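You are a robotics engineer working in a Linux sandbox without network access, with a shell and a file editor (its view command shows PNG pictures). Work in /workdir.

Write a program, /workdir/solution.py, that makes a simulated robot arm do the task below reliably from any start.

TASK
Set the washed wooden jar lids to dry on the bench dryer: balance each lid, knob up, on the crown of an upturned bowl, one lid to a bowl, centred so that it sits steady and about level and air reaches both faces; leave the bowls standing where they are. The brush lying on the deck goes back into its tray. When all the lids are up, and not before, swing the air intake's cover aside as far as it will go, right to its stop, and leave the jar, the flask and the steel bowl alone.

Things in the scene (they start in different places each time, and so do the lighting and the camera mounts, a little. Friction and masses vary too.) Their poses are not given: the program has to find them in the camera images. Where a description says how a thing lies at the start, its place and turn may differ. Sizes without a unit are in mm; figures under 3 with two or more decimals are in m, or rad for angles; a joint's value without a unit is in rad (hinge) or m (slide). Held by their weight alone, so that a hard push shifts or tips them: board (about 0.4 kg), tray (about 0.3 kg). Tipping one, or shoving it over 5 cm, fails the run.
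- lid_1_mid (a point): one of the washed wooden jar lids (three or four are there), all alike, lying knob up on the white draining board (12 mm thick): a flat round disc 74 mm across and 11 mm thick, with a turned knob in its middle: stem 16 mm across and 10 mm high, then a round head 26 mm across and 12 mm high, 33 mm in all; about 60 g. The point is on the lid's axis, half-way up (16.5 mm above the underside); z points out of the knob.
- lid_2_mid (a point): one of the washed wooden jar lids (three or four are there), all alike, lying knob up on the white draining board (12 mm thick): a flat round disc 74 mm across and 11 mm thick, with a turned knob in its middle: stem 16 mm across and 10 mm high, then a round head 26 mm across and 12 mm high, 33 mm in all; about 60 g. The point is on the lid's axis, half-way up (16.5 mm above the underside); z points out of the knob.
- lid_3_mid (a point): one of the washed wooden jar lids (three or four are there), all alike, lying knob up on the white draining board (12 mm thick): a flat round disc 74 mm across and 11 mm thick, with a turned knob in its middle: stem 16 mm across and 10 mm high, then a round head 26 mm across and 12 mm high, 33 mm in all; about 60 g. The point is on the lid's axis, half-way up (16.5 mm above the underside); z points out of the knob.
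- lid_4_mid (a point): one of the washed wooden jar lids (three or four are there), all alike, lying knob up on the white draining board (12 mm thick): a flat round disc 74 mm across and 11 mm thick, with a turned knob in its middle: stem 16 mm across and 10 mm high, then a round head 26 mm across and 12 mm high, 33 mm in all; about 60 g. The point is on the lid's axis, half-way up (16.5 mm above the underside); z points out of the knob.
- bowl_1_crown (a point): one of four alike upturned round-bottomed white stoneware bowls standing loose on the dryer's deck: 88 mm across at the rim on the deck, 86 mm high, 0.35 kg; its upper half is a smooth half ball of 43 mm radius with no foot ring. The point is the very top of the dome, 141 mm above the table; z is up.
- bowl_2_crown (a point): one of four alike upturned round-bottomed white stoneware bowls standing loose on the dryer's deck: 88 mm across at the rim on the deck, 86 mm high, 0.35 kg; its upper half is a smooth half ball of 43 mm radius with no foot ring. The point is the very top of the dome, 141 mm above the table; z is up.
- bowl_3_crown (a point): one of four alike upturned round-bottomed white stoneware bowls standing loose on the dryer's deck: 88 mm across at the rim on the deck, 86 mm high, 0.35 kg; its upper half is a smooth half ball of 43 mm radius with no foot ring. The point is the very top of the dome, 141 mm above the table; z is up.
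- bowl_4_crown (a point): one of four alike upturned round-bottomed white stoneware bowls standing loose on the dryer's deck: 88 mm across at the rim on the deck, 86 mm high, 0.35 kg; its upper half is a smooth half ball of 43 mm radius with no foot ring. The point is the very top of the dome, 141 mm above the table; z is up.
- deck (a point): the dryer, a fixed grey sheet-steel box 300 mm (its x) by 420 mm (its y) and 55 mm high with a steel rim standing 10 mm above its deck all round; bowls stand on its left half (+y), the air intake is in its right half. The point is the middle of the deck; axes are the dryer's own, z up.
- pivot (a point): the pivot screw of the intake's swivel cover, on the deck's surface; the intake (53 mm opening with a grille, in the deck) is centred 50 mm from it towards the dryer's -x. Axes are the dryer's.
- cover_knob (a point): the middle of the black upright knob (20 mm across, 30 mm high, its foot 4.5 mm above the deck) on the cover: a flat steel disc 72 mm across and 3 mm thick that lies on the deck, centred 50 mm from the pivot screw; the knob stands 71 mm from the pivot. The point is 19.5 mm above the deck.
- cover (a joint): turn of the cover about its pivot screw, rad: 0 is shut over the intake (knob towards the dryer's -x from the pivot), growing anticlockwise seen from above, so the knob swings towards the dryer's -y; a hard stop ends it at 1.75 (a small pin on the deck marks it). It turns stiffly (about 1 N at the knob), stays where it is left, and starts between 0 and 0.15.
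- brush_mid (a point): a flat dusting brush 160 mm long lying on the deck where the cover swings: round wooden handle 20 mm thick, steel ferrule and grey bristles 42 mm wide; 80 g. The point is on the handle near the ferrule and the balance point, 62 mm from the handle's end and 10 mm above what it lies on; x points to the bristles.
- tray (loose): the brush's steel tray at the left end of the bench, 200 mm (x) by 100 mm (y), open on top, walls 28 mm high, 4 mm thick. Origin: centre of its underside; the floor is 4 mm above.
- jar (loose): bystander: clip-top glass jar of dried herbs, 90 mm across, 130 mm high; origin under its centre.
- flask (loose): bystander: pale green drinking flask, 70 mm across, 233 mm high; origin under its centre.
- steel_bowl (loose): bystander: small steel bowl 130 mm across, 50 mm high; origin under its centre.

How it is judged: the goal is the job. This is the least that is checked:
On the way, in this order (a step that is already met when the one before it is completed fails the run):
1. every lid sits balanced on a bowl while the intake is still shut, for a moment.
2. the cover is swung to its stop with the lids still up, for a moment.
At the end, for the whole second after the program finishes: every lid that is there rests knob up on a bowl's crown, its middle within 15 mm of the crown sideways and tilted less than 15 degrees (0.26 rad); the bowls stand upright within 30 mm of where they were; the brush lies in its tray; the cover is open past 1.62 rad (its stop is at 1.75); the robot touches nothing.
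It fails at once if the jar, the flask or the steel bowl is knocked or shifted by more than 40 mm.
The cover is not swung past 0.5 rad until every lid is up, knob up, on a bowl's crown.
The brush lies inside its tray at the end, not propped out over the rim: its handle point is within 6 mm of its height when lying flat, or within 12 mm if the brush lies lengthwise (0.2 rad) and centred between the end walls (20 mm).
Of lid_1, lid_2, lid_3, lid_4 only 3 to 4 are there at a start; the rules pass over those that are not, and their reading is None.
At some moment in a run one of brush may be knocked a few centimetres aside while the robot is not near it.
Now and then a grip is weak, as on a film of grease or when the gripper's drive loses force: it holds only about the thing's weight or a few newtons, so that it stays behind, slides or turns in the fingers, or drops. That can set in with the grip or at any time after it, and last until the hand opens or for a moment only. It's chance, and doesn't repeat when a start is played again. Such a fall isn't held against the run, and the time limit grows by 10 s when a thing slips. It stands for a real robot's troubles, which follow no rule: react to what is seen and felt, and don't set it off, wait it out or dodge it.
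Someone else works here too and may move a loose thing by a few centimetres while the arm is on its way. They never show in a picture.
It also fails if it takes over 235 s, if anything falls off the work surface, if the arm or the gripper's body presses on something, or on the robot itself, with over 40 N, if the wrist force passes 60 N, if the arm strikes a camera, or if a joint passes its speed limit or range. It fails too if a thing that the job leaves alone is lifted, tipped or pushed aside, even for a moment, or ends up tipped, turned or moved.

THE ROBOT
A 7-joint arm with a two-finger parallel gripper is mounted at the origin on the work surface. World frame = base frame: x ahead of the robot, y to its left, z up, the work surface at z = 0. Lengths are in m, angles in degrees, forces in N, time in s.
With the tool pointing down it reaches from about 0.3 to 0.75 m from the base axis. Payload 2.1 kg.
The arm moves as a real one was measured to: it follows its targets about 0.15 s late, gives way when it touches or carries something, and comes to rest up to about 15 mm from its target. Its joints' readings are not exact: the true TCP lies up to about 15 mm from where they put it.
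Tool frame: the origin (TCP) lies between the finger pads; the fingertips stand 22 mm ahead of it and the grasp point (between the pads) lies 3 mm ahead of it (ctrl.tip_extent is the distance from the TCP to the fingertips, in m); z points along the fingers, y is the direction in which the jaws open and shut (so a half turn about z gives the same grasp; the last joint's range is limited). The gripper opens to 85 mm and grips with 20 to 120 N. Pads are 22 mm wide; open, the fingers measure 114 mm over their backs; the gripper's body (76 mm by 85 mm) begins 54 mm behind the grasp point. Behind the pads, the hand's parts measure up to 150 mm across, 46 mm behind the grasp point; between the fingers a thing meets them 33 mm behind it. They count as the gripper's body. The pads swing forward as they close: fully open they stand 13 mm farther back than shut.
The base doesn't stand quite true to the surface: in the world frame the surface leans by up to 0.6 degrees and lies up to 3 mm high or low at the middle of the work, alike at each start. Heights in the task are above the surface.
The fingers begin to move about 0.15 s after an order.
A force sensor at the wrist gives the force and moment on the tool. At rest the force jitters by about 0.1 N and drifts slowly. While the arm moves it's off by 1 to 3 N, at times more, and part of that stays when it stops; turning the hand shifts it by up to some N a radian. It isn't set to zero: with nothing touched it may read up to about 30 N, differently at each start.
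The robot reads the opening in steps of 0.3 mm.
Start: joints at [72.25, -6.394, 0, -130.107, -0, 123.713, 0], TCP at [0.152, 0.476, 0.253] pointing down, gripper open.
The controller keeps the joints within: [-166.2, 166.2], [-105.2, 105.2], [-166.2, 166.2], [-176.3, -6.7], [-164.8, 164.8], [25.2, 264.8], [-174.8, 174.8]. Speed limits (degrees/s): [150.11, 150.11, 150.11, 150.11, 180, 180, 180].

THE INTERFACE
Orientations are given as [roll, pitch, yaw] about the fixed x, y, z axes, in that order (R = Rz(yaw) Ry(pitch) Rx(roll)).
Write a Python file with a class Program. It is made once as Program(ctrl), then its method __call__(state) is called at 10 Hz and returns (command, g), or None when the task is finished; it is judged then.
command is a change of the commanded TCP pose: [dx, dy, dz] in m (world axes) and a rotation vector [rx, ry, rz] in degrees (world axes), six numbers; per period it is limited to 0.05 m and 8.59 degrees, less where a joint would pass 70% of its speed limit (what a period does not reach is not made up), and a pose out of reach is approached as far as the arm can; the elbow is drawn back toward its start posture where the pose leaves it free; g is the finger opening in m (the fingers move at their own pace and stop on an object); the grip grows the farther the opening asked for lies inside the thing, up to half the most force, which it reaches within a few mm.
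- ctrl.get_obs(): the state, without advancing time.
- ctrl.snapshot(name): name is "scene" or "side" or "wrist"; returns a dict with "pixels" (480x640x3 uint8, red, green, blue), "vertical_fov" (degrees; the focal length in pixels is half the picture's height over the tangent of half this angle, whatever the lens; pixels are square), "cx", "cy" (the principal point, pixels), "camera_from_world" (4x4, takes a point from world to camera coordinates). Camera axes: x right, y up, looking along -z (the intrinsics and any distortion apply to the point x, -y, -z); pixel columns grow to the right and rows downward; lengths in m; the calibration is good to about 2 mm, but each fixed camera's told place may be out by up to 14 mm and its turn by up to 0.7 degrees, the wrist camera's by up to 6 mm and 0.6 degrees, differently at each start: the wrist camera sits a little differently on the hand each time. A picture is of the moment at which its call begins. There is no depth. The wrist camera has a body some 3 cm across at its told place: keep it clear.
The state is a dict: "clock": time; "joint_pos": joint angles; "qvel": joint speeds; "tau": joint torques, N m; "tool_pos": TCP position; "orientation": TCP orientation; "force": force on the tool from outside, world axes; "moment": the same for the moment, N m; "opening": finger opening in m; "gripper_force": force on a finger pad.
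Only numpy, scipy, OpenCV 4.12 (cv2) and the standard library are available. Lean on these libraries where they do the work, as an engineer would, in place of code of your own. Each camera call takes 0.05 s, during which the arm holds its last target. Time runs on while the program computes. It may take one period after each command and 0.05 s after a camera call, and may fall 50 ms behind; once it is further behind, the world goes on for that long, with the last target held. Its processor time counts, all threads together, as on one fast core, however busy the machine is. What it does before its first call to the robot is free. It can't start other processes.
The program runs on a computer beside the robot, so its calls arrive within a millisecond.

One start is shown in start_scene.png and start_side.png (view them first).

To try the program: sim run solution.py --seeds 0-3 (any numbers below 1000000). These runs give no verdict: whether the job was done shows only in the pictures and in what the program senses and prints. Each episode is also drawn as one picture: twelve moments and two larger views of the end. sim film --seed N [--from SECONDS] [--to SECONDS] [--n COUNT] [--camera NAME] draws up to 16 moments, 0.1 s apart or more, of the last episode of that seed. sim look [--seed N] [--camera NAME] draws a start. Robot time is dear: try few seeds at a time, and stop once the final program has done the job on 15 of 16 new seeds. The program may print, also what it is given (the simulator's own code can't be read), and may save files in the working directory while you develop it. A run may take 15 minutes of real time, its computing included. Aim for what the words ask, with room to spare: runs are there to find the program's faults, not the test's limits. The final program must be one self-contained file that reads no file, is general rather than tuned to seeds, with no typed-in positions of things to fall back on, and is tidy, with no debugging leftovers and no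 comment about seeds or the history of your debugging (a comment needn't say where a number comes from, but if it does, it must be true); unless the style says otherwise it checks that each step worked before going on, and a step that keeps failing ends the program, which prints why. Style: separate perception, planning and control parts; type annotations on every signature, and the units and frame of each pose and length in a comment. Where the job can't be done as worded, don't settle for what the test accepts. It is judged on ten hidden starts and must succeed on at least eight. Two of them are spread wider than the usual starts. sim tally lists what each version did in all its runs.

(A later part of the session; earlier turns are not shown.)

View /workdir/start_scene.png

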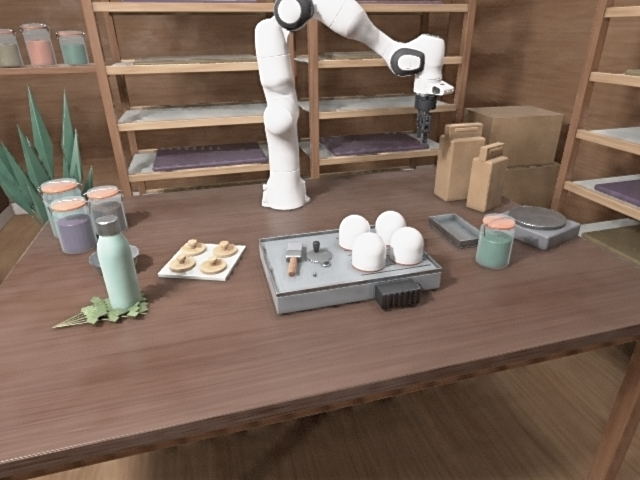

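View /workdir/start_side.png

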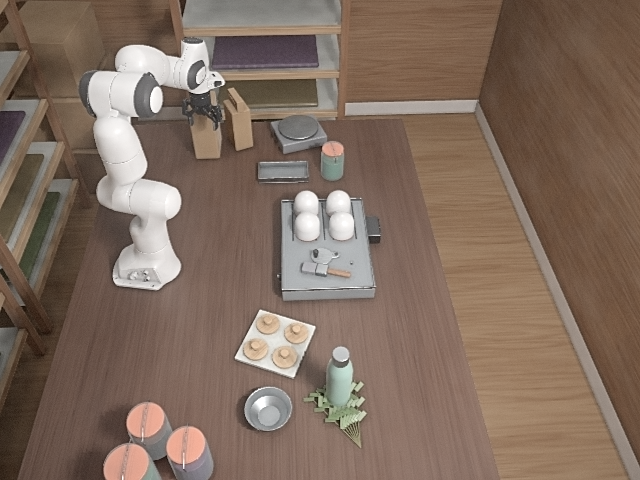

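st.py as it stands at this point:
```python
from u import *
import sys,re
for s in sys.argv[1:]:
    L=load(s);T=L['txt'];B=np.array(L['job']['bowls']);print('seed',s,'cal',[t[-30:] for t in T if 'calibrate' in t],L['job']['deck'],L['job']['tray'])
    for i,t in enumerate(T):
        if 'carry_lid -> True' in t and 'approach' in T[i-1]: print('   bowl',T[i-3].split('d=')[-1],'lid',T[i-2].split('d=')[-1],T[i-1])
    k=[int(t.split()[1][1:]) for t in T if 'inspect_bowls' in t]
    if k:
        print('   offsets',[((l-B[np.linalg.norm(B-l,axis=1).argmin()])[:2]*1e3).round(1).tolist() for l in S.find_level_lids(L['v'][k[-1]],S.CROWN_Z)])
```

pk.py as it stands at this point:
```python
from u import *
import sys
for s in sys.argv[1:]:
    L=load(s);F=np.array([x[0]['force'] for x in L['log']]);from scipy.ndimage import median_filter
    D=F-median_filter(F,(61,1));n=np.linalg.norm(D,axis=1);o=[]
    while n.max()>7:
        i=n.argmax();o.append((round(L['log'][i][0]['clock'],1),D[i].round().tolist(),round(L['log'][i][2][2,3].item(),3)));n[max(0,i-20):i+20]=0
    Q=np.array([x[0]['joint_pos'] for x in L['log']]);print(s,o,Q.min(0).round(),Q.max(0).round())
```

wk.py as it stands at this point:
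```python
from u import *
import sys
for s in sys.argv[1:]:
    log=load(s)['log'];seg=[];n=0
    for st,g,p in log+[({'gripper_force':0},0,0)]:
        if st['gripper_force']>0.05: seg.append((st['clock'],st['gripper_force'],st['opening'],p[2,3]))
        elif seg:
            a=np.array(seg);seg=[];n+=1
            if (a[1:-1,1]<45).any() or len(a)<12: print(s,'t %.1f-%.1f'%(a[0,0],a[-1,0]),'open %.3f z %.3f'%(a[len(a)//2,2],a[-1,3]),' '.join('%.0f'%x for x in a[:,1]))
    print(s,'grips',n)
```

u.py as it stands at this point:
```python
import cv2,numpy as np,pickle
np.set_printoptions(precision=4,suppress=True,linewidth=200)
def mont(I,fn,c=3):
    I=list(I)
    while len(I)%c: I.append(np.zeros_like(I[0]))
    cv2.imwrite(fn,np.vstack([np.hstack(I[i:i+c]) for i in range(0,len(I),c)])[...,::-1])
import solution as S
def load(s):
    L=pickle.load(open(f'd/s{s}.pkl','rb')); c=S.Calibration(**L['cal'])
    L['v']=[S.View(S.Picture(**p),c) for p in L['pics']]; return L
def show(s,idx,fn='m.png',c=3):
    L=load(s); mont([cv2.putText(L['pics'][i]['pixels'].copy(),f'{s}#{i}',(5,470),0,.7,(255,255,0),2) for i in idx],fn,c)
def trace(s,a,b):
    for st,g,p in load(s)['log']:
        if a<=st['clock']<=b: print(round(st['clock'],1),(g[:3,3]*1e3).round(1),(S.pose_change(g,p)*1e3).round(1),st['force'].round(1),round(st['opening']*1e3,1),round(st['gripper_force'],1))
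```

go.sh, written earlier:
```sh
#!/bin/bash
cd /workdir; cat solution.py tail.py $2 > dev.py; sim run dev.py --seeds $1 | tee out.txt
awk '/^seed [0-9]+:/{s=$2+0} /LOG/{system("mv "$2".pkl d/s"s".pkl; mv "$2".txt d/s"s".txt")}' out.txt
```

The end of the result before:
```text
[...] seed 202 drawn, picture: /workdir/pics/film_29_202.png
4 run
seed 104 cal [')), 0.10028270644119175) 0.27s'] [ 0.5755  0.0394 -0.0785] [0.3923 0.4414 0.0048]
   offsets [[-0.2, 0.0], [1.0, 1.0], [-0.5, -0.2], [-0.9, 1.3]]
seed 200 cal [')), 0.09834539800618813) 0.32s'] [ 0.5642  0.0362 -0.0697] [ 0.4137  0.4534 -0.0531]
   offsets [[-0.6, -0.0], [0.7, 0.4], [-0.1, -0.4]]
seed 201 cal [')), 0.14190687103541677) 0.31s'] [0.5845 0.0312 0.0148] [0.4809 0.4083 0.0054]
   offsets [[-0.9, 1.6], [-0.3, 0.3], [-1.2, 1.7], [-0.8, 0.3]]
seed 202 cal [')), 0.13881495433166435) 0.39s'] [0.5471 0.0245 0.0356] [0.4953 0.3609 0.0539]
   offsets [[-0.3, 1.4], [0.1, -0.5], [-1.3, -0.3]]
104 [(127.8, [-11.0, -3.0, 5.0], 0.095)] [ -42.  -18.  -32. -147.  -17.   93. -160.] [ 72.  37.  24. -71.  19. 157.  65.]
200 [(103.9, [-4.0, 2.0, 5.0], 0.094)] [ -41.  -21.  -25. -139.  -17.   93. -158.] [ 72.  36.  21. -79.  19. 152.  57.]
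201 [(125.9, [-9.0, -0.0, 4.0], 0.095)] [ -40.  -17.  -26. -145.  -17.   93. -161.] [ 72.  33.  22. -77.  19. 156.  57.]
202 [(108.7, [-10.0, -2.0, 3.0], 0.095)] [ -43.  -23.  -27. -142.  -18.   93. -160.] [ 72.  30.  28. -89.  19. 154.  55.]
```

```bash
cd /workdir; ./go.sh 203-208 | grep -v "drawn\|printed"; S=$(seq 203 208); python3 st.py $S | grep -v "   bowl"; python3 pk.py $S; for s in $S; do echo $s; grep -h "pick -> False\|recover_lid\|set_down\|inspect_bowls -> Lid" d/s$s.txt | cut -c1-100; done
```

```text
seed 203: ran (128.07 s, 1.72 s of it while the program computed)
  peaks (forces smoothed over 0.04 s; joint_speed as a share of its limit): {'wrist_N': 10.47, 'joint_speed': 0.52}; upsets: ['tray was moved 23 mm at 27.9 s', 'brush knocked at 34.0 s']
    Done: 4 lids are up, the brush is in its tray, the cover is at its stop.
    LOG d/r9755127214 cover 1.745
seed 204: ran (159.65 s, 2.9 s of it while the program computed)
  peaks (forces smoothed over 0.04 s; joint_speed as a share of its limit): {'wrist_N': 11.07, 'joint_speed': 0.53}; upsets: ['brush knocked at 45.8 s']
    Done: 4 lids are up, the brush is in its tray, the cover is at its stop.
    LOG d/r9775596414 cover 1.753
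seed 205: ran (136.83 s, 1.68 s of it while the program computed)
  peaks (forces smoothed over 0.04 s; joint_speed as a share of its limit): {'wrist_N': 12.54, 'joint_speed': 0.51}; upsets: ['tray was moved 21 mm at 27.4 s', 'brush knocked at 40.6 s']
    Done: 4 lids are up, the brush is in its tray, the cover is at its stop.
    LOG d/r9756904673 cover 1.75
seed 206: ran (161.72 s, 3.77 s of it while the program computed)
  peaks (forces smoothed over 0.04 s; joint_speed as a share of its limit): {'wrist_N': 11.34, 'joint_speed': 0.53}; upsets: ['tray was moved 22 mm at 35.0 s', 'brush knocked at 47.3 s']
    Done: 3 lids are up, the brush is in its tray, the cover is at its stop.
    LOG d/r9787906823 cover 1.748
seed 207: ran (144.77 s, 1.82 s of it while the program computed)
  peaks (forces smoothed over 0.04 s; joint_speed as a share of its limit): {'wrist_N': 11.08, 'joint_speed': 0.52}; upsets: ['brush knocked at 6.9 s', 'tray was moved 16 mm at 34.9 s']
    Done: 4 lids are up, the brush is in its tray, the cover is at its stop.
    LOG d/r9847515989 cover 1.758
seed 208: ran (123.62 s, 2.62 s of it while the program computed)
  peaks (forces smoothed over 0.04 s; joint_speed as a share of its limit): {'wrist_N': 12.1, 'joint_speed': 0.49}; upsets: ['brush knocked at 36.5 s']
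    Done: 3 lids are up, the brush is in its tray, the cover is at its stop.
    LOG d/r9849145374 cover 1.753
6 run
seed 203 cal [')), 0.09241045385965663) 0.33s'] [ 0.572   0.0188 -0.0558] [ 0.3356  0.3751 -0.0797]
   offsets [[-0.3, -2.6], [-1.3, 0.5], [-0.8, 0.1], [-0.7, -0.9]]
seed 204 cal [')), 0.10920811296841748) 0.36s'] [ 0.5584  0.0466 -0.06  ] [ 0.444   0.4132 -0.1123]
   offsets [[-1.3, -0.2], [-1.2, 0.6], [-1.2, -0.1], [-0.7, -0.5]]
seed 205 cal [')), 0.08541678750822257) 0.26s'] [ 0.5798  0.0105 -0.0666] [0.4879 0.3914 0.0166]
   offsets [[0.1, 1.2], [0.7, 0.4], [0.2, -0.7], [-0.6, -0.7]]
seed 206 cal ['])), 0.1471596494764782) 0.32s'] [ 0.5769  0.0176 -0.0439] [0.3959 0.3587 0.0791]
   offsets [[-0.9, 0.8], [-1.0, -0.1], [-0.9, -0.6]]
seed 207 cal [')), 0.08631331235818607) 0.35s'] [0.5421 0.0273 0.0098] [0.5497 0.3395 0.0105]
   offsets [[-1.7, 0.6], [-0.8, 1.0], [-0.8, 0.7], [-0.7, 0.3]]
seed 208 cal ['])), 0.1190279423057774) 0.24s'] [0.5829 0.0382 0.0055] [0.3989 0.4739 0.0761]
   offsets [[-1.7, -1.1], [-1.6, 0.1], [-1.2, -0.8]]
203 [] [ -38.  -19.  -30. -142.  -17.   93. -154.] [ 72.  39.  27. -79.  19. 157.  59.]
204 [(150.7, [-8.0, -1.0, 4.0], 0.095)] [ -45.  -20.  -29. -145.  -17.   93. -161.] [ 72.  33.  25. -79.  19. 156.  58.]
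205 [(127.7, [-10.0, -1.0, 4.0], 0.095)] [ -39.  -18.  -23. -140.  -17.   93. -161.] [ 72.  37.  19. -73.  19. 151.  79.]
206 [(152.6, [-10.0, -1.0, 4.0], 0.095)] [ -46.  -19.  -28. -137.  -17.   93. -160.] [ 72.  33.  21. -76.  19. 153. 129.]
207 [(136.1, [-8.0, -5.0, 4.0], 0.095)] [ -36.  -26.  -20. -143.  -17.   93. -162.] [ 72.  44.  18. -79.  18. 148.  56.]
208 [(113.4, [-5.0, 1.0, 7.0], 0.095)] [ -36.  -17.  -28. -135.  -17.   93. -152.] [ 72.  36.  24. -73.  19. 151.  59.]
203
204
72.6 #20 set_down -> None | at [ 0.4818 -0.0943  0.1065] err [  7.9  -0.7  -9.5  -2.8 -32.8   3.3] o
91.7 #26 recover_lid -> None | at [0.5193 0.2031 0.1965] err [  7.4   2.6  -8.1  10.3 -32.    1.1] o
205
206
93.7 #26 set_down -> None | at [ 0.5041 -0.1264  0.1085] err [  9.5  -2.5  -9.8 -10.  -27.9   2.9] o
93.7 #26 recover_lid -> None | at [ 0.5041 -0.1264  0.1085] err [  9.5  -2.5  -9.8 -10.  -27.9   2.9
113.1 #32 recover_lid -> None | at [0.539  0.1764 0.197 ] err [  7.3   2.3  -7.9   9.1 -32.6  -0. ] 
207
208
82.3 #25 recover_lid -> None | at [0.5369 0.1923 0.195 ] err [  7.3   2.7  -7.7  10.9 -31.9  -2.5] o
```

```bash
cd /workdir; python3 wk.py 204 206 207 208 | cut -c1-190; for s in 204 206 207; do sed -n 28,62p d/s$s.txt | grep -v "find_bowls\|let_go\|steel_box\|pick ->\|locate_"| sed 's/  */ /g' | cut -c1-150; echo; done; python3 -c "
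from u import *
mont([load(s)['pics'][i]['pixels'] for s,i in[(204,20),(206,9),(207,9),(207,11),(206,23),(208,21)]],'m.png')"
```

View /workdir/m.png

```text
204 t 61.9-71.6 open 0.023 z 0.090 59 59 59 59 59 59 59 59 59 59 59 59 59 59 59 59 59 59 59 59 59 59 59 59 59 59 59 59 59 59 59 59 59 59 59 59 59 59 59 59 59 59 59 59 59 59 59 59 59 59 59 59
204 grips 8
206 t 23.5-24.0 open 0.019 z 0.091 59 60 50 4 4 0
206 t 68.2-68.7 open 0.026 z 0.059 59 59 48 3 3 2
206 grips 9
207 t 23.7-24.6 open 0.016 z 0.087 58 59 59 59 59 59 59 59 59 59
207 t 41.4-41.4 open 0.045 z 0.030 0
207 grips 9
208 t 23.5-32.2 open 0.018 z 0.026 59 59 59 59 59 59 59 59 59 59 59 59 59 59 59 59 59 59 59 59 59 59 59 59 59 59 59 59 59 59 59 59 59 59 59 59 59 34 29 29 29 29 29 29 29 29 29 29 29 29 29 29
208 t 61.4-62.0 open 0.024 z 0.075 59 59 59 59 59 10 5
208 grips 6
19.3 #9 find_brush Brush(placement=([ 0.5025, -0.1211, 3.1428]), z=(0.06584627048059193)) 0.06s
21.7 #10 handle_is_at True 0.00s
23.6 #10 approach -> 0.0 | at [ 0.5213 -0.1208 0.0814] err [-0.2 0.3 0.6 1. -0.4 2.2] open 0.0451
24.1 #10 grip -> True | at [ 0.5219 -0.121 0.0808] err [ 0.4 0.1 -0. 0.6 -2.1 2.1] open 0.0169
32.3 #12 approach -> -0.0030000000000000027 | at [0.4646 0.4114 0.0286] err [ 1. 1. 2.6 1. -0.8 0.3] open 0.0169
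33.4 #12 carry_brush -> None | at [0.4713 0.4173 0.0461] err [ 7.7 6.9 -7.9 21.6 -23.3 0.6] open 0.0451
35.7 #13 find_brush Brush(placement=([0.4453, 0.4135, 3.0348]), z=(0.013870744241783566)) 0.04s
35.7 #13 stow_brush -> None | at [0.5127 0.4393 0.2722] err [-0.3 0. -1.8 -6.1 0.5 2.1] open 0.0451
39.3 #14 find_level_lids [([ 0.423 , -0.4115, 0.012 ]), ([ 0.4449, -0.3198, 0.012 ]), ([ 0.3319, -0.3823, 0.012 ]), ([ 0.3578, -0.2961, 0.012 ])] 0.02
41.5 #15 fit_level_lid Fit(params=([ 0.4453, -0.3202, 0.012 ]), seen=0.75, support=0.9629629629629629) 0.00s d=[ 0.4 -0.4 -0. ]
43.3 #15 approach -> 0.0 | at [ 0.445 -0.3202 0.0495] err [ 0. -0.4 0.5 1.2 0.7 13.2] open 0.0508
43.8 #15 grip -> True | at [ 0.4456 -0.3207 0.0489] err [ 0.6 -0.9 -0.1 1.9 0.4 15.6] open 0.0237
47.8 #16 lid_in_hand [[ 1. 0. 0. 0.0016] [ 0. 1. 0. -0.0013] [-0. 0. 1. 0.0369] [ 0. 0. 0. 1. ]] 0.01s
51.8 #16 approach -> -0.0019134943085482858 | at [0.6207 0.2013 0.176 ] err [ 0.4 0.1 -0. -0.5 1.2 0.2] open 0.0234
52.9 #16 carry_lid -> None | at [0.6303 0.2045 0.1957] err [ 10. 3.3 -8.3 9.3 -28. 0.4] open 0.0508
52.9 #16 take_from_board -> None | at [0.6303 0.2045 0.1957] err [ 10. 3.3 -8.3 9.3 -28. 0.4] open 0.0508
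54.7 #17 find_level_lids [([0.6208, 0.2031, 0.141 ])] 0.01s
54.7 #17 inspect_bowls -> None | at [0.6066 0.1667 0.3393] err [-0.7 0.2 1.3 -4.5 2. -1.1] open 0.0508
57.3 #18 find_level_lids [([ 0.423 , -0.4119, 0.012 ]), ([ 0.3317, -0.3825, 0.012 ]), ([ 0.3577, -0.2962, 0.012 ])] 0.02s
59.7 #19 fit_level_lid Fit(params=([ 0.3577, -0.2961, 0.012 ]), seen=0.8055555555555556, support=0.9827586206896551) 0.00s d=[-0. 0.2 -0. ]
61.5 #19 approach -> 0.0 | at [ 0.3586 -0.2967 0.0497] err [ 0.9 -0.4 0.7 2.3 -0.2 -0.6] open 0.0508
62.0 #19 grip -> True | at [ 0.359 -0.2968 0.0486] err [ 1.3 -0.5 -0.4 2.4 -2.7 -1.2] open 0.0237
65.9 #20 lid_in_hand None 0.01s

18.9 #9 find_brush Brush(placement=([ 0.5642, -0.1179, 3.6934]), z=(0.0651238483948365)) 0.03s
21.2 #10 handle_is_at True 0.00s
23.1 #10 approach -> 0.0 | at [ 0.58 -0.1081 0.0808] err [-0.4 -0.2 0.6 -1.5 -0. 2.4] open 0.0451
23.6 #10 grip -> True | at [ 0.5805 -0.1083 0.0802] err [ 0.2 -0.4 0. -2.7 -1.5 2.6] open 0.0166
24.1 #10 carry_brush -> None | at [ 0.5927 -0.1105 0.1078] err [ 12.3 -2.6 -39.3 -10.5 -35.2 3.2] open 0.0081
26.2 #11 find_brush Brush(placement=([ 0.5697, -0.1226, 3.6983]), z=(0.06543939924332703)) 0.03s
28.6 #12 handle_is_at True 0.00s
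30.4 #12 approach -> 0.0 | at [ 0.5853 -0.1125 0.0813] err [-0.5 0.1 0.9 0.6 -0.7 0.3] open 0.0451
30.9 #12 grip -> True | at [ 0.5871 -0.1128 0.0804] err [ 1.2 -0.2 0. 0.5 -1.7 0.3] open 0.0166
38.9 #14 approach -> -0.0030000000000000027 | at [0.4131 0.3605 0.0272] err [ 0.1 0.5 1.2 0.5 -0.9 -11.8] open 0.0166
40.0 #14 carry_brush -> None | at [0.42 0.3662 0.0449] err [ 7.1 6.2 -9.1 22.2 -23.2 0. ] open 0.0451
42.3 #15 find_brush Brush(placement=([0.3934, 0.3594, 3.2221]), z=(0.013860734974570908)) 0.02s
42.3 #15 stow_brush -> None | at [0.4614 0.3874 0.2723] err [-0.3 -0.8 -1.7 -2.9 3.1 23.2] open 0.0451
45.7 #16 find_level_lids [([ 0.4462, -0.3863, 0.012 ]), ([ 0.3647, -0.3498, 0.012 ]), ([ 0.4854, -0.3012, 0.012 ])] 0.02s
47.9 #17 fit_level_lid Fit(params=([ 0.4852, -0.302 , 0.0119]), seen=0.7083333333333334, support=0.9803921568627451) 0.00s d=[-0.3 -0.8 -0.1]
49.7 #17 approach -> 0.0 | at [ 0.4857 -0.3017 0.0495] err [ 0.2 -0.5 0.5 1. 0.4 13.3] open 0.0508
50.2 #17 grip -> True | at [ 0.4863 -0.3021 0.049 ] err [ 0.8 -0.8 -0. 1.7 0.1 15.3] open 0.0234
54.0 #18 lid_in_hand [[ 1. 0. 0. 0.0002] [ 0. 1. 0. -0.0009] [-0. 0. 1. 0.0369] [ 0. 0. 0. 1. ]] 0.01s
58.1 #18 approach -> -0.0020840305117448 | at [0.6383 0.1726 0.1758] err [ 0.6 0.2 -0.1 -0.1 0.3 0.2] open 0.0234
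59.2 #18 carry_lid -> None | at [0.6472 0.1752 0.1956] err [ 9.5 2.7 -8.2 6.9 -25.3 0.4] open 0.0508
59.2 #18 take_from_board -> None | at [0.6472 0.1752 0.1956] err [ 9.5 2.7 -8.2 6.9 -25.3 0.4] open 0.0508
61.0 #19 find_level_lids [([0.6372, 0.1738, 0.141 ])] 0.01s

19.0 #9 find_brush Brush(placement=([ 0.5236, -0.15 , 0.1881]), z=(0.06594863870324087)) 0.04s
21.4 #10 handle_is_at True 0.00s
23.3 #10 approach -> 0.0 | at [ 0.5052 -0.1535 0.0875] err [0.2 0. 0.5 1.7 0.1 3.4] open 0.0451
23.8 #10 grip -> True | at [ 0.5057 -0.1537 0.0869] err [ 0.8 -0.1 -0.1 1.4 -2.2 3.3] open 0.0159
25.6 #10 carry_brush -> None | at [ 0.5121 -0.1367 0.11 ] err [ 7.4 -0.6 -5. -4. -34.5 -1. ] open 0.0451
27.9 #11 find_brush Brush(placement=([ 0.5257, -0.1311, 0.2127]), z=(0.06565552739803525)) 0.03s
30.2 #12 handle_is_at True 0.00s
32.1 #12 approach -> 0.0 | at [ 0.5063 -0.1345 0.0813] err [-0.8 0.6 0.7 1.3 -1.3 -0.2] open 0.0451
32.6 #12 grip -> True | at [ 0.5078 -0.1349 0.0808] err [ 0.6 0.2 0.1 0.9 -2.8 -0.3] open 0.0166
40.5 #14 approach -> -0.0030000000000000027 | at [0.5312 0.3394 0.0278] err [ 0.5 0.4 1.8 0.5 -0.6 0.9] open 0.0166
41.6 #14 carry_brush -> None | at [0.5399 0.3448 0.0449] err [ 9.2 5.8 -9.1 16.9 -25.6 0.5] open 0.0451
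43.9 #15 find_brush Brush(placement=([0.5498, 0.3427, 0.0491]), z=(0.015750223639426988)) 0.04s
43.9 #15 stow_brush -> None | at [0.5818 0.367 0.272 ] err [ 0.2 0.1 -2. -3.5 3.7 1. ] open 0.0451
47.2 #16 find_level_lids [([ 0.5147, -0.3969, 0.012 ]), ([ 0.6076, -0.3624, 0.012 ]), ([ 0.488 , -0.2997, 0.012 ]), ([ 0.5712, -0.2759, 0.012 ])] 0.02
49.5 #17 fit_level_lid Fit(params=([ 0.5724, -0.276 , 0.0119]), seen=0.6805555555555556, support=0.9387755102040817) 0.00s d=[ 1.2 -0. -0.1]
51.3 #17 approach -> 0.0 | at [ 0.5705 -0.2755 0.0497] err [-0.7 0.4 0.7 -0.3 -0.6 0.1] open 0.0508
51.8 #17 grip -> True | at [ 0.5711 -0.2758 0.0492] err [-0.1 0.2 0.2 -1. -1.9 -0. ] open 0.0234
55.4 #18 lid_in_hand [[ 1. 0. 0. 0.003] [ 0. 1. 0. -0. ] [-0. 0. 1. 0.037] [ 0. 0. 0. 1. ]] 0.01s
59.5 #18 approach -> -0.002879475079940824 | at [0.4759 0.1841 0.1751] err [-0.2 -0.4 0. 0.5 -1. 8.9] open 0.0234
60.6 #18 carry_lid -> None | at [0.4837 0.1875 0.1945] err [ 7.7 3.1 -8.6 9.9 -31. 3. ] open 0.0508
60.6 #18 take_from_board -> None | at [0.4837 0.1875 0.1945] err [ 7.7 3.1 -8.6 9.9 -31. 3. ] open 0.0508
```

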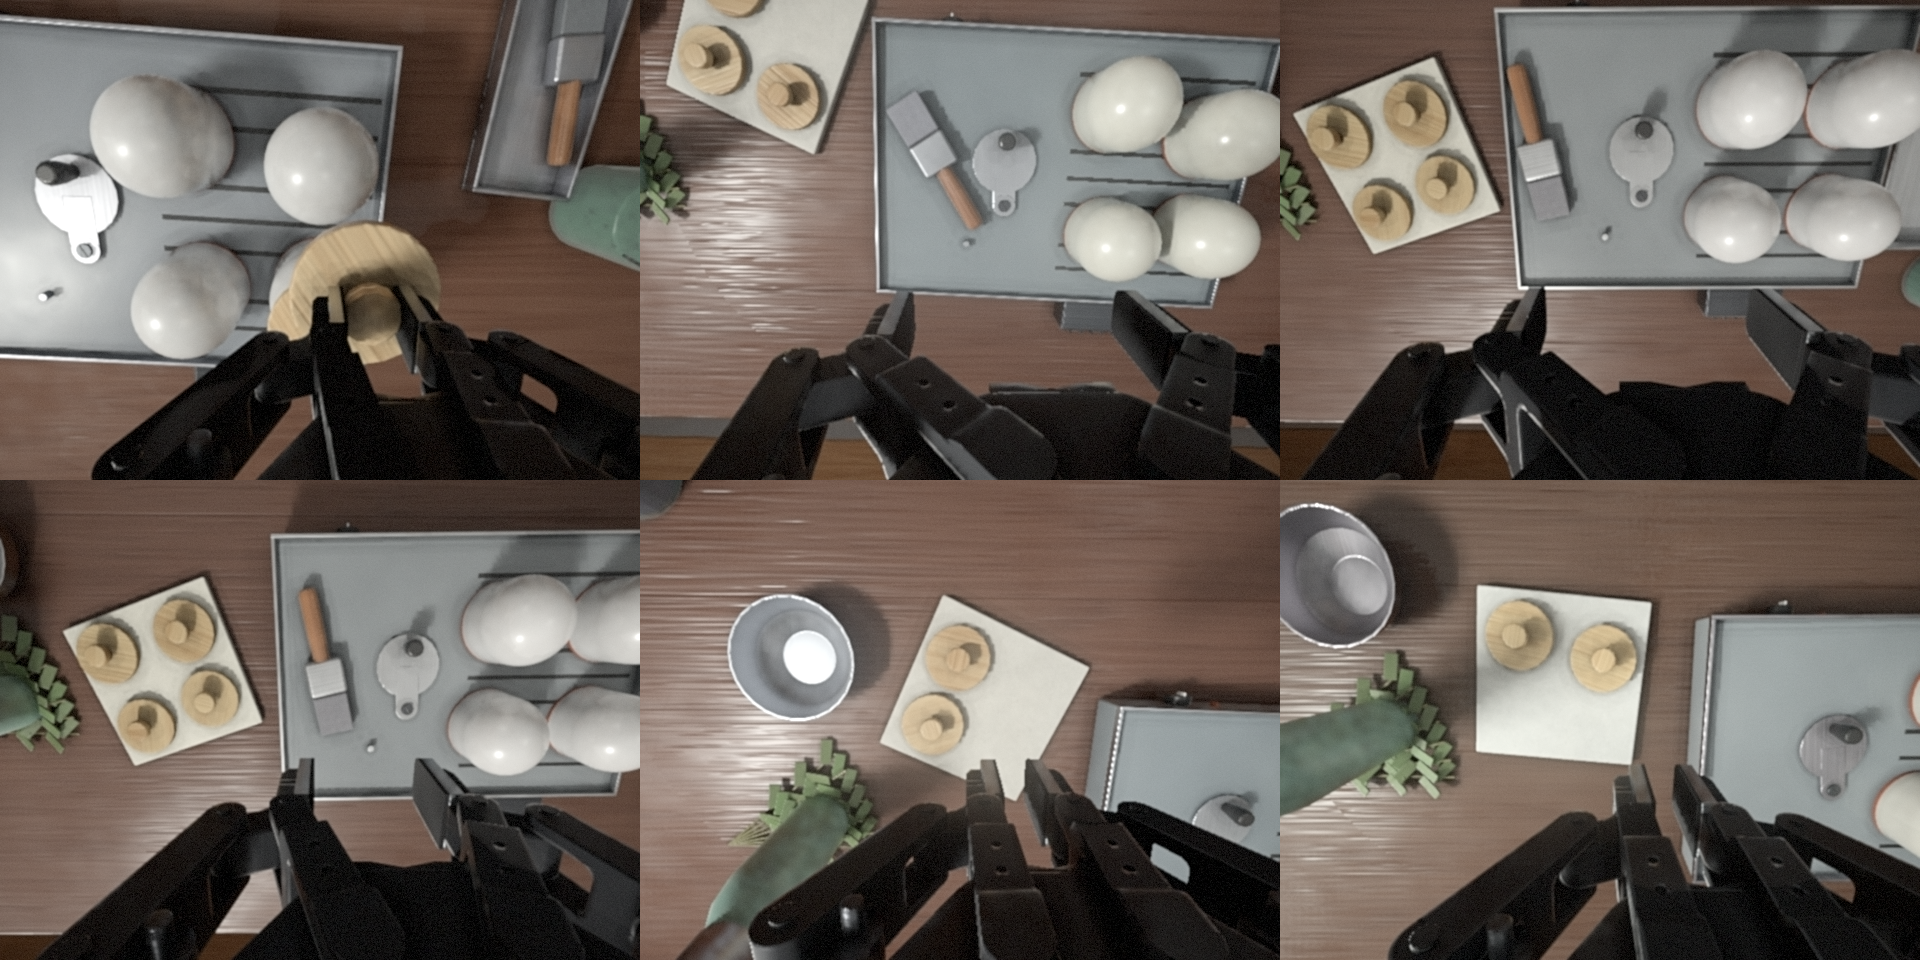

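```bash
cd /workdir; grep -h "find_lid " d/s20[468].txt | sed 's/  */ /g'; python3 -c "
from u import *
fo=S.fit_outline
def f(*a,**k):
    r=fo(*a,**k);print('   ',(r.params*1e3).round(1),round(r.seen,2),round(r.support,2),end='');return r
S.fit_outline=f
for s in ['F8',100,101,102,103,104,105]+list(range(200,209)):
    L=load(s)
    for k,t in enumerate(L['txt']):
        if 'lid_in_hand' in t:
            print(s,t.split()[1],end='');S.lid_in_hand(L['v'][int(t.split()[1][1:])]);print('  ',L['txt'][k+2].split()[4][:7])
" | sed 's/  */ /g'
```

```text
78.7 #24 find_lid Lid(centre=([ 0.4729, -0.0924, 0.0509]), axis=([ 0.0405, -0.0486, 0.998 ])) 0.98s
75.0 #25 find_lid Lid(centre=([ 0.3686, -0.3566, 0.0052]), axis=([ 0.0596, -0.0368, 0.9975])) 0.90s
99.8 #30 find_lid Lid(centre=([ 0.4946, -0.1219, 0.0502]), axis=([ 0.026 , -0.0376, 0.999 ])) 0.94s
68.2 #23 find_lid Lid(centre=([ 0.4768, -0.2753, 0.0098]), axis=([ 0.0392, -0.0563, 0.9976])) 0.83s
F8 #26 [ -2. 0.5 29. -146.8] 0.5 0.75 [ 1.1 -0.5 36.9 -6. ] 0.51 0.62 [ 1.1 -0.5 36.9 -0. ] 0.51 0.62 -0.0068
F8 #36 [ -4.6 0.1 34.5 -195.3] 0.53 0.79 [ -3.8 -0. 36.9 -163.1] 0.53 0.77 [ -3.8 -0. 36.9 -163.1] 0.53 0.77 -0.0020
F8 #40 [ 0.9 -0.4 33.8 -25.1] 0.49 0.95 [ 2. -0.6 36.9 55.8] 0.51 0.82 [ 1.7 -0.5 36.9 0.1] 0.51 0.77 -0.0025
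F8 #50 [ -2. 0.4 33.2 -149.5] 0.52 0.77 [ -0.6 0.2 36.9 -87.2] 0.52 0.79 [ 0. 0.2 37. -0.1] 0.53 0.6 0.00010
100 #16 [ -0.4 0.6 29.7 -99.5] 0.5 0.67 [ 2.1 -0.7 36.9 69.1] 0.5 0.7 [ 1.7 -0.7 36.9 0. ] 0.5 0.62 -0.0030
100 #20 [ 0.2 0.3 35. -10.8] 0.51 0.92 [ 0.9 0. 36.9 37. ] 0.52 0.87 [ 0.7 0.1 36.9 0. ] 0.52 0.85 -0.0036
100 #24 [ 1.3 0.2 33.9 -8.3] 0.51 0.93 [ 2.3 -0.3 36.9 64.9] 0.5 0.92 [ 1.9 -0.3 36.9 0. ] 0.5 0.83 -0.0033
100 #28 [ 2.4 0.3 38.4 -11.7] 0.5 0.87 [ 1.9 0.4 37. -38.9] 0.49 0.92 [ 2.2 0.4 37.1 -0.1] 0.51 0.85 0.00084
101 #16 [ -2.6 -0.9 39.2 -105.5] 0.54 0.77 [ -3.2 -0.4 37. -135.3] 0.54 0.74 [ -3.2 -0.4 37. -135.3] 0.54 0.74 0.00584
101 #20 [ -1.3 -1.1 31.9 -142.9] 0.49 0.8 [ 0.5 -1.7 36.9 -56.8] 0.49 0.63 [ 0.9 -1.8 36.9 -0. ] 0.51 0.56 -0.0028
101 #24 [ -0.6 -1. 35. -46.4] 0.52 0.84 [ 0.1 -1.4 36.9 -4.8] 0.52 0.92 [ 0.1 -1.4 37. -0. ] 0.52 0.94 -0.0022
102 #16 [ -2.1 -0.2 30.2 -119.1] 0.51 0.74 [ 0.1 -0.9 37. 32.7] 0.51 0.69 [ 0. -1.1 36.9 0. ] 0.5 0.65 -0.0022
102 #20 [ -0.4 -0.7 33.8 -28.4] 0.49 0.92 [ 0.6 -0.9 36.9 62.6] 0.5 0.83 [ 0.2 -1. 36.9 0. ] 0.49 0.85 -0.0035
102 #24 [ 0.9 -0.9 39.1 -20. ] 0.5 0.93 [ 0.3 -0.7 37.1 -63.9] 0.5 0.92 [ 0.7 -0.7 37.1 -0.1] 0.51 0.79 -0.0033
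102 #28 [ -0.7 -0. 33.2 -23.1] 0.51 0.85 [ 0.4 -0.5 37. 86.6] 0.51 0.85 [ 0. -0.6 36.9 0. ] 0.51 0.74 -0.0026
103 #16 [ -0.4 -0.7 34.4 -24.5] 0.51 0.75 [ 0.6 -1.3 37. 32.5] 0.52 0.73 [ 0.4 -1.2 36.9 0.1] 0.52 0.65 -0.0037
103 #20 [ 0.1 -0.6 39.5 62.5] 0.54 0.68 [ -0.3 -0.3 37. -26.1] 0.53 0.7 [-0.3 -0.2 37.1 -0. ] 0.53 0.7 -0.0039
103 #24 [ -0.9 -0.1 34.9 -45.9] 0.53 0.87 [-0.2 -0.3 36.9 -7.7] 0.53 0.84 [-0.2 -0.3 36.9 -0. ] 0.53 0.83 -0.0040
104 #16 [ -1.5 0.3 29.6 -158.6] 0.49 0.68 [ 1.1 -1.2 37. -32.3] 0.51 0.75 [ 1.1 -1.1 37. -0.1] 0.51 0.7 -0.0012
104 #20 [ -1.4 -0.2 32.6 -108.2] 0.52 0.73 [ 0.2 -0.6 36.9 -25.2] 0.53 0.7 [ 0.1 -0.5 37. -0.1] 0.53 0.76 -0.0009
104 #24 [ -0.1 -0.1 34. -70.8] 0.52 0.77 [ 1. -0.7 37. -11.1] 0.51 0.85 [ 1. -0.7 37. -0.1] 0.51 0.87 -0.0011
104 #28 [ 1.8 -0.6 37.6 -80.9] 0.5 0.95 [ 1.6 -0.6 37. -92.4] 0.49 0.93 [ 2.3 -0.6 37. -0.1] 0.51 0.8 -0.0017
105 #16 [ -1.5 -0.6 32.2 -82.8] 0.53 0.75 [ -0.1 -1. 36.9 -38.6] 0.52 0.71 [ 0.1 -1. 37. -0. ] 0.52 0.74 -0.0027
105 #20 [ -1.6 -1.1 33.4 -24.4] 0.53 0.8 [-0.5 -1.8 36.9 69. ] 0.53 0.83 [-0.8 -1.6 36.9 -0. ] 0.53 0.76 -0.0051
105 #24 [-0.3 -0.9 35.8 16.9] 0.52 0.94 [ 0. -1.1 36.9 53.6] 0.53 0.94 [-0.2 -1.1 36.9 0. ] 0.53 0.86 -0.0031
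200 #16 [ -3.8 0.8 27.5 -163.8] 0.52 0.68 [-1.3 -0.5 36.9 69.6] 0.53 0.6 [-1.1 -0.7 36.9 0. ] 0.53 0.52 -0.0030
200 #20 [ -3.9 0.7 30.3 -112.7] 0.53 0.7 [-2.1 -0.6 37. 57.6] 0.54 0.54 [-1.9 -0.7 36.9 0. ] 0.54 0.58 -0.0034
200 #24 [ -0.4 0.4 33.1 -135.2] 0.49 0.98 [ 0.8 -0.4 36.9 -67.1] 0.51 0.69 [ 0.1 -0.1 37. -0. ] 0.51 0.54 -0.0033
201 #16 [ 0.6 -0.5 39.4 -56.1] 0.51 0.77 [ -0.3 -0.4 37. -101.1] 0.51 0.72 [ -0.3 -0.4 37. -101.1] 0.51 0.72 0.00449
201 #20 [ -0.8 -0.2 31.6 -133.9] 0.49 0.71 [ 1.4 -0.3 37. -40.6] 0.5 0.72 [ 1.5 0. 37.1 -0.1] 0.5 0.67 -0.0015
201 #24 [ -0.1 1. 30. -128.9] 0.48 0.86 [ 2.4 -0.8 36.9 4.3] 0.49 0.78 [ 2.3 -0.7 36.9 0. ] 0.49 0.78 -0.0008
201 #28 [ 3.9 -0.7 37.9 -5.4] 0.47 0.96 [ 3.6 -0.6 37. -23.8] 0.47 0.95 [ 3.7 -0.6 37.1 -0.1] 0.47 0.93 -0.0017
202 #16 [ -1.9 -0.5 31.2 -109.1] 0.52 0.68 [ 0.4 -1.1 36.9 -1.2] 0.51 0.72 [ 0.4 -1.1 37. -0. ] 0.51 0.7 -0.0019
202 #20 [ -2.3 -0.7 32.5 -115.6] 0.53 0.71 [ -0.7 -0.8 36.9 -43.6] 0.53 0.68 [-1.1 -0.9 37. -0. ] 0.53 0.53 -0.0023
202 #24 [ 0.4 -1.1 35.7 -12.4] 0.51 0.95 [ 0.9 -1.2 36.9 17.5] 0.51 0.93 [ 0.7 -1.2 36.9 0.1] 0.51 0.92 -0.0018
203 #16 [-0.4 -0.9 34.1 -8.8] 0.49 0.93 [ 0.4 -1.1 36.9 94.8] 0.51 0.8 [ 0.1 -1.3 36.9 0. ] 0.49 0.86 -0.0050
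203 #20 [ -1.7 -0. 31.5 -88.8] 0.52 0.82 [ 0.1 -1.2 36.9 18.3] 0.52 0.76 [ 0.1 -1.2 36.9 0. ] 0.52 0.69 -0.0027
203 #24 [ -0.2 -0.6 36.1 -45.3] 0.51 0.95 [ 0.1 -0.7 37. -28. ] 0.52 0.94 [ 0.2 -0.7 37.1 -0.1] 0.52 0.92 -0.0041
203 #28 [ -0.8 1.2 29. -122.7] 0.49 0.93 [ 2. -1.1 36.9 25.6] 0.5 0.85 [ 1.9 -1. 36.9 0.1] 0.5 0.83 -0.0021
204 #16 [ -0.4 -1. 31.4 -90.8] 0.49 0.71 [ 1.7 -1.3 37. 28.1] 0.49 0.75 [ 1.6 -1.3 36.9 0. ] 0.49 0.75 -0.0019
204 #20 [ -3. -0.6 28. -150. ] 0.5 0.8 [ 0.2 -1.1 36.9 28.6] 0.51 0.43 [ 0.3 -1.1 36.9 0.1] 0.52 0.48 -0.0060
204 #26 [ -1.9 -0.7 29.3 -146.1] 0.5 0.82 [ 0.3 -1.1 36.9 35.6] 0.5 0.55 [ 0.8 -1.5 36.9 -0. ] 0.5 0.52 -0.0013
204 #30 [ -1.7 0.4 29.4 -110.8] 0.51 0.8 [ 0.8 -1.1 37. 61.2] 0.51 0.9 [ 0.5 -1.1 36.9 0. ] 0.51 0.85 -0.0021
204 #34 [ 0.8 -0.7 35.5 -104.9] 0.49 0.81 [ 1.2 -0.8 37. -87.4] 0.49 0.83 [ 1.7 -0.8 37. -0. ] 0.49 0.71 -0.0027
205 #16 [ -1.3 -1. 33.7 -95.1] 0.51 0.74 [ -0.2 -1.3 36.9 -20.6] 0.5 0.73 [-0.3 -1.3 37. -0.1] 0.51 0.79 -0.0010
205 #20 [ -2. -1.2 34.7 -103.4] 0.52 0.9 [ -1.4 -1.3 36.9 -46.8] 0.51 0.82 [-1.3 -1.3 37. -0.1] 0.51 0.84 -0.0014
205 #24 [ -0.3 -0.9 35.7 -46.6] 0.51 0.97 [ 0. -1. 36.9 -16.5] 0.51 0.97 [ 0.1 -1. 37. -0.1] 0.51 0.97 -0.0015
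205 #28 [ -1.1 -0.9 39.4 -97.3] 0.52 0.81 [ -1.4 -0.8 37.1 -96.3] 0.52 0.84 [-0.9 -0.8 37.1 -0. ] 0.51 0.75 -0.0019
206 #18 [ -1.5 -0.6 31.9 -98.8] 0.51 0.79 [ 0.2 -0.9 37. 12.4] 0.51 0.82 [ 0.2 -0.9 36.9 0. ] 0.52 0.82 -0.0020
206 #32 [ -0.6 -1.2 35.1 -92.9] 0.51 0.84 [ -0.1 -1.4 37. -59.5] 0.5 0.87 [ 0.3 -1.6 37.1 -0.1] 0.51 0.79 -0.0011
206 #36 [ -1.2 -0.3 33.8 -52.2] 0.52 0.89 [-0.3 -0.7 36.9 28.9] 0.53 0.9 [-0.4 -0.8 36.9 0. ] 0.52 0.89 -0.0023
207 #18 [ 1.5 -0.1 32.5 -98.3] 0.47 0.66 [ 3. 0. 37. -0.5] 0.47 0.67 [ 3. -0. 37. 0.] 0.48 0.67 -0.0028
207 #22 [ -0.2 0.3 33.7 -47.5] 0.5 0.95 [ 0.7 -0.1 36.9 38.4] 0.51 0.93 [ 0.6 -0.1 36.8 0.1] 0.51 0.97 -0.0023
207 #26 [ 0.2 0.3 33.9 -110.5] 0.48 0.9 [ 0.9 0. 36.9 -29.6] 0.49 0.83 [ 0.9 0.1 37. -0.1] 0.49 0.8 -0.0035
207 #30 [ 1. 0.4 34. -48.9] 0.48 0.97 [ 1.9 -0.1 36.9 16.8] 0.48 0.88 [ 1.8 -0.1 36.9 0. ] 0.48 0.88 -0.0024
208 #16 [ -2. -0.4 30.5 -100.2] 0.52 0.73 [ 0.1 -1.2 36.9 50.6] 0.53 0.81 [-0. -1.2 36.9 0. ] 0.53 0.83 -0.0031
208 #25 [ -0.8 -0.7 31.3 -103.6] 0.51 0.85 [ 1.1 -1.6 36.9 9.3] 0.51 0.72 [ 1.1 -1.6 36.9 0. ] 0.52 0.71 -0.0032
208 #29 [ 1. -1.2 36. 12.7] 0.51 0.98 [ 1.3 -1.4 37. 38. ] 0.51 0.95 [ 1.1 -1.4 36.9 0.1] 0.51 0.93 -0.0032
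```

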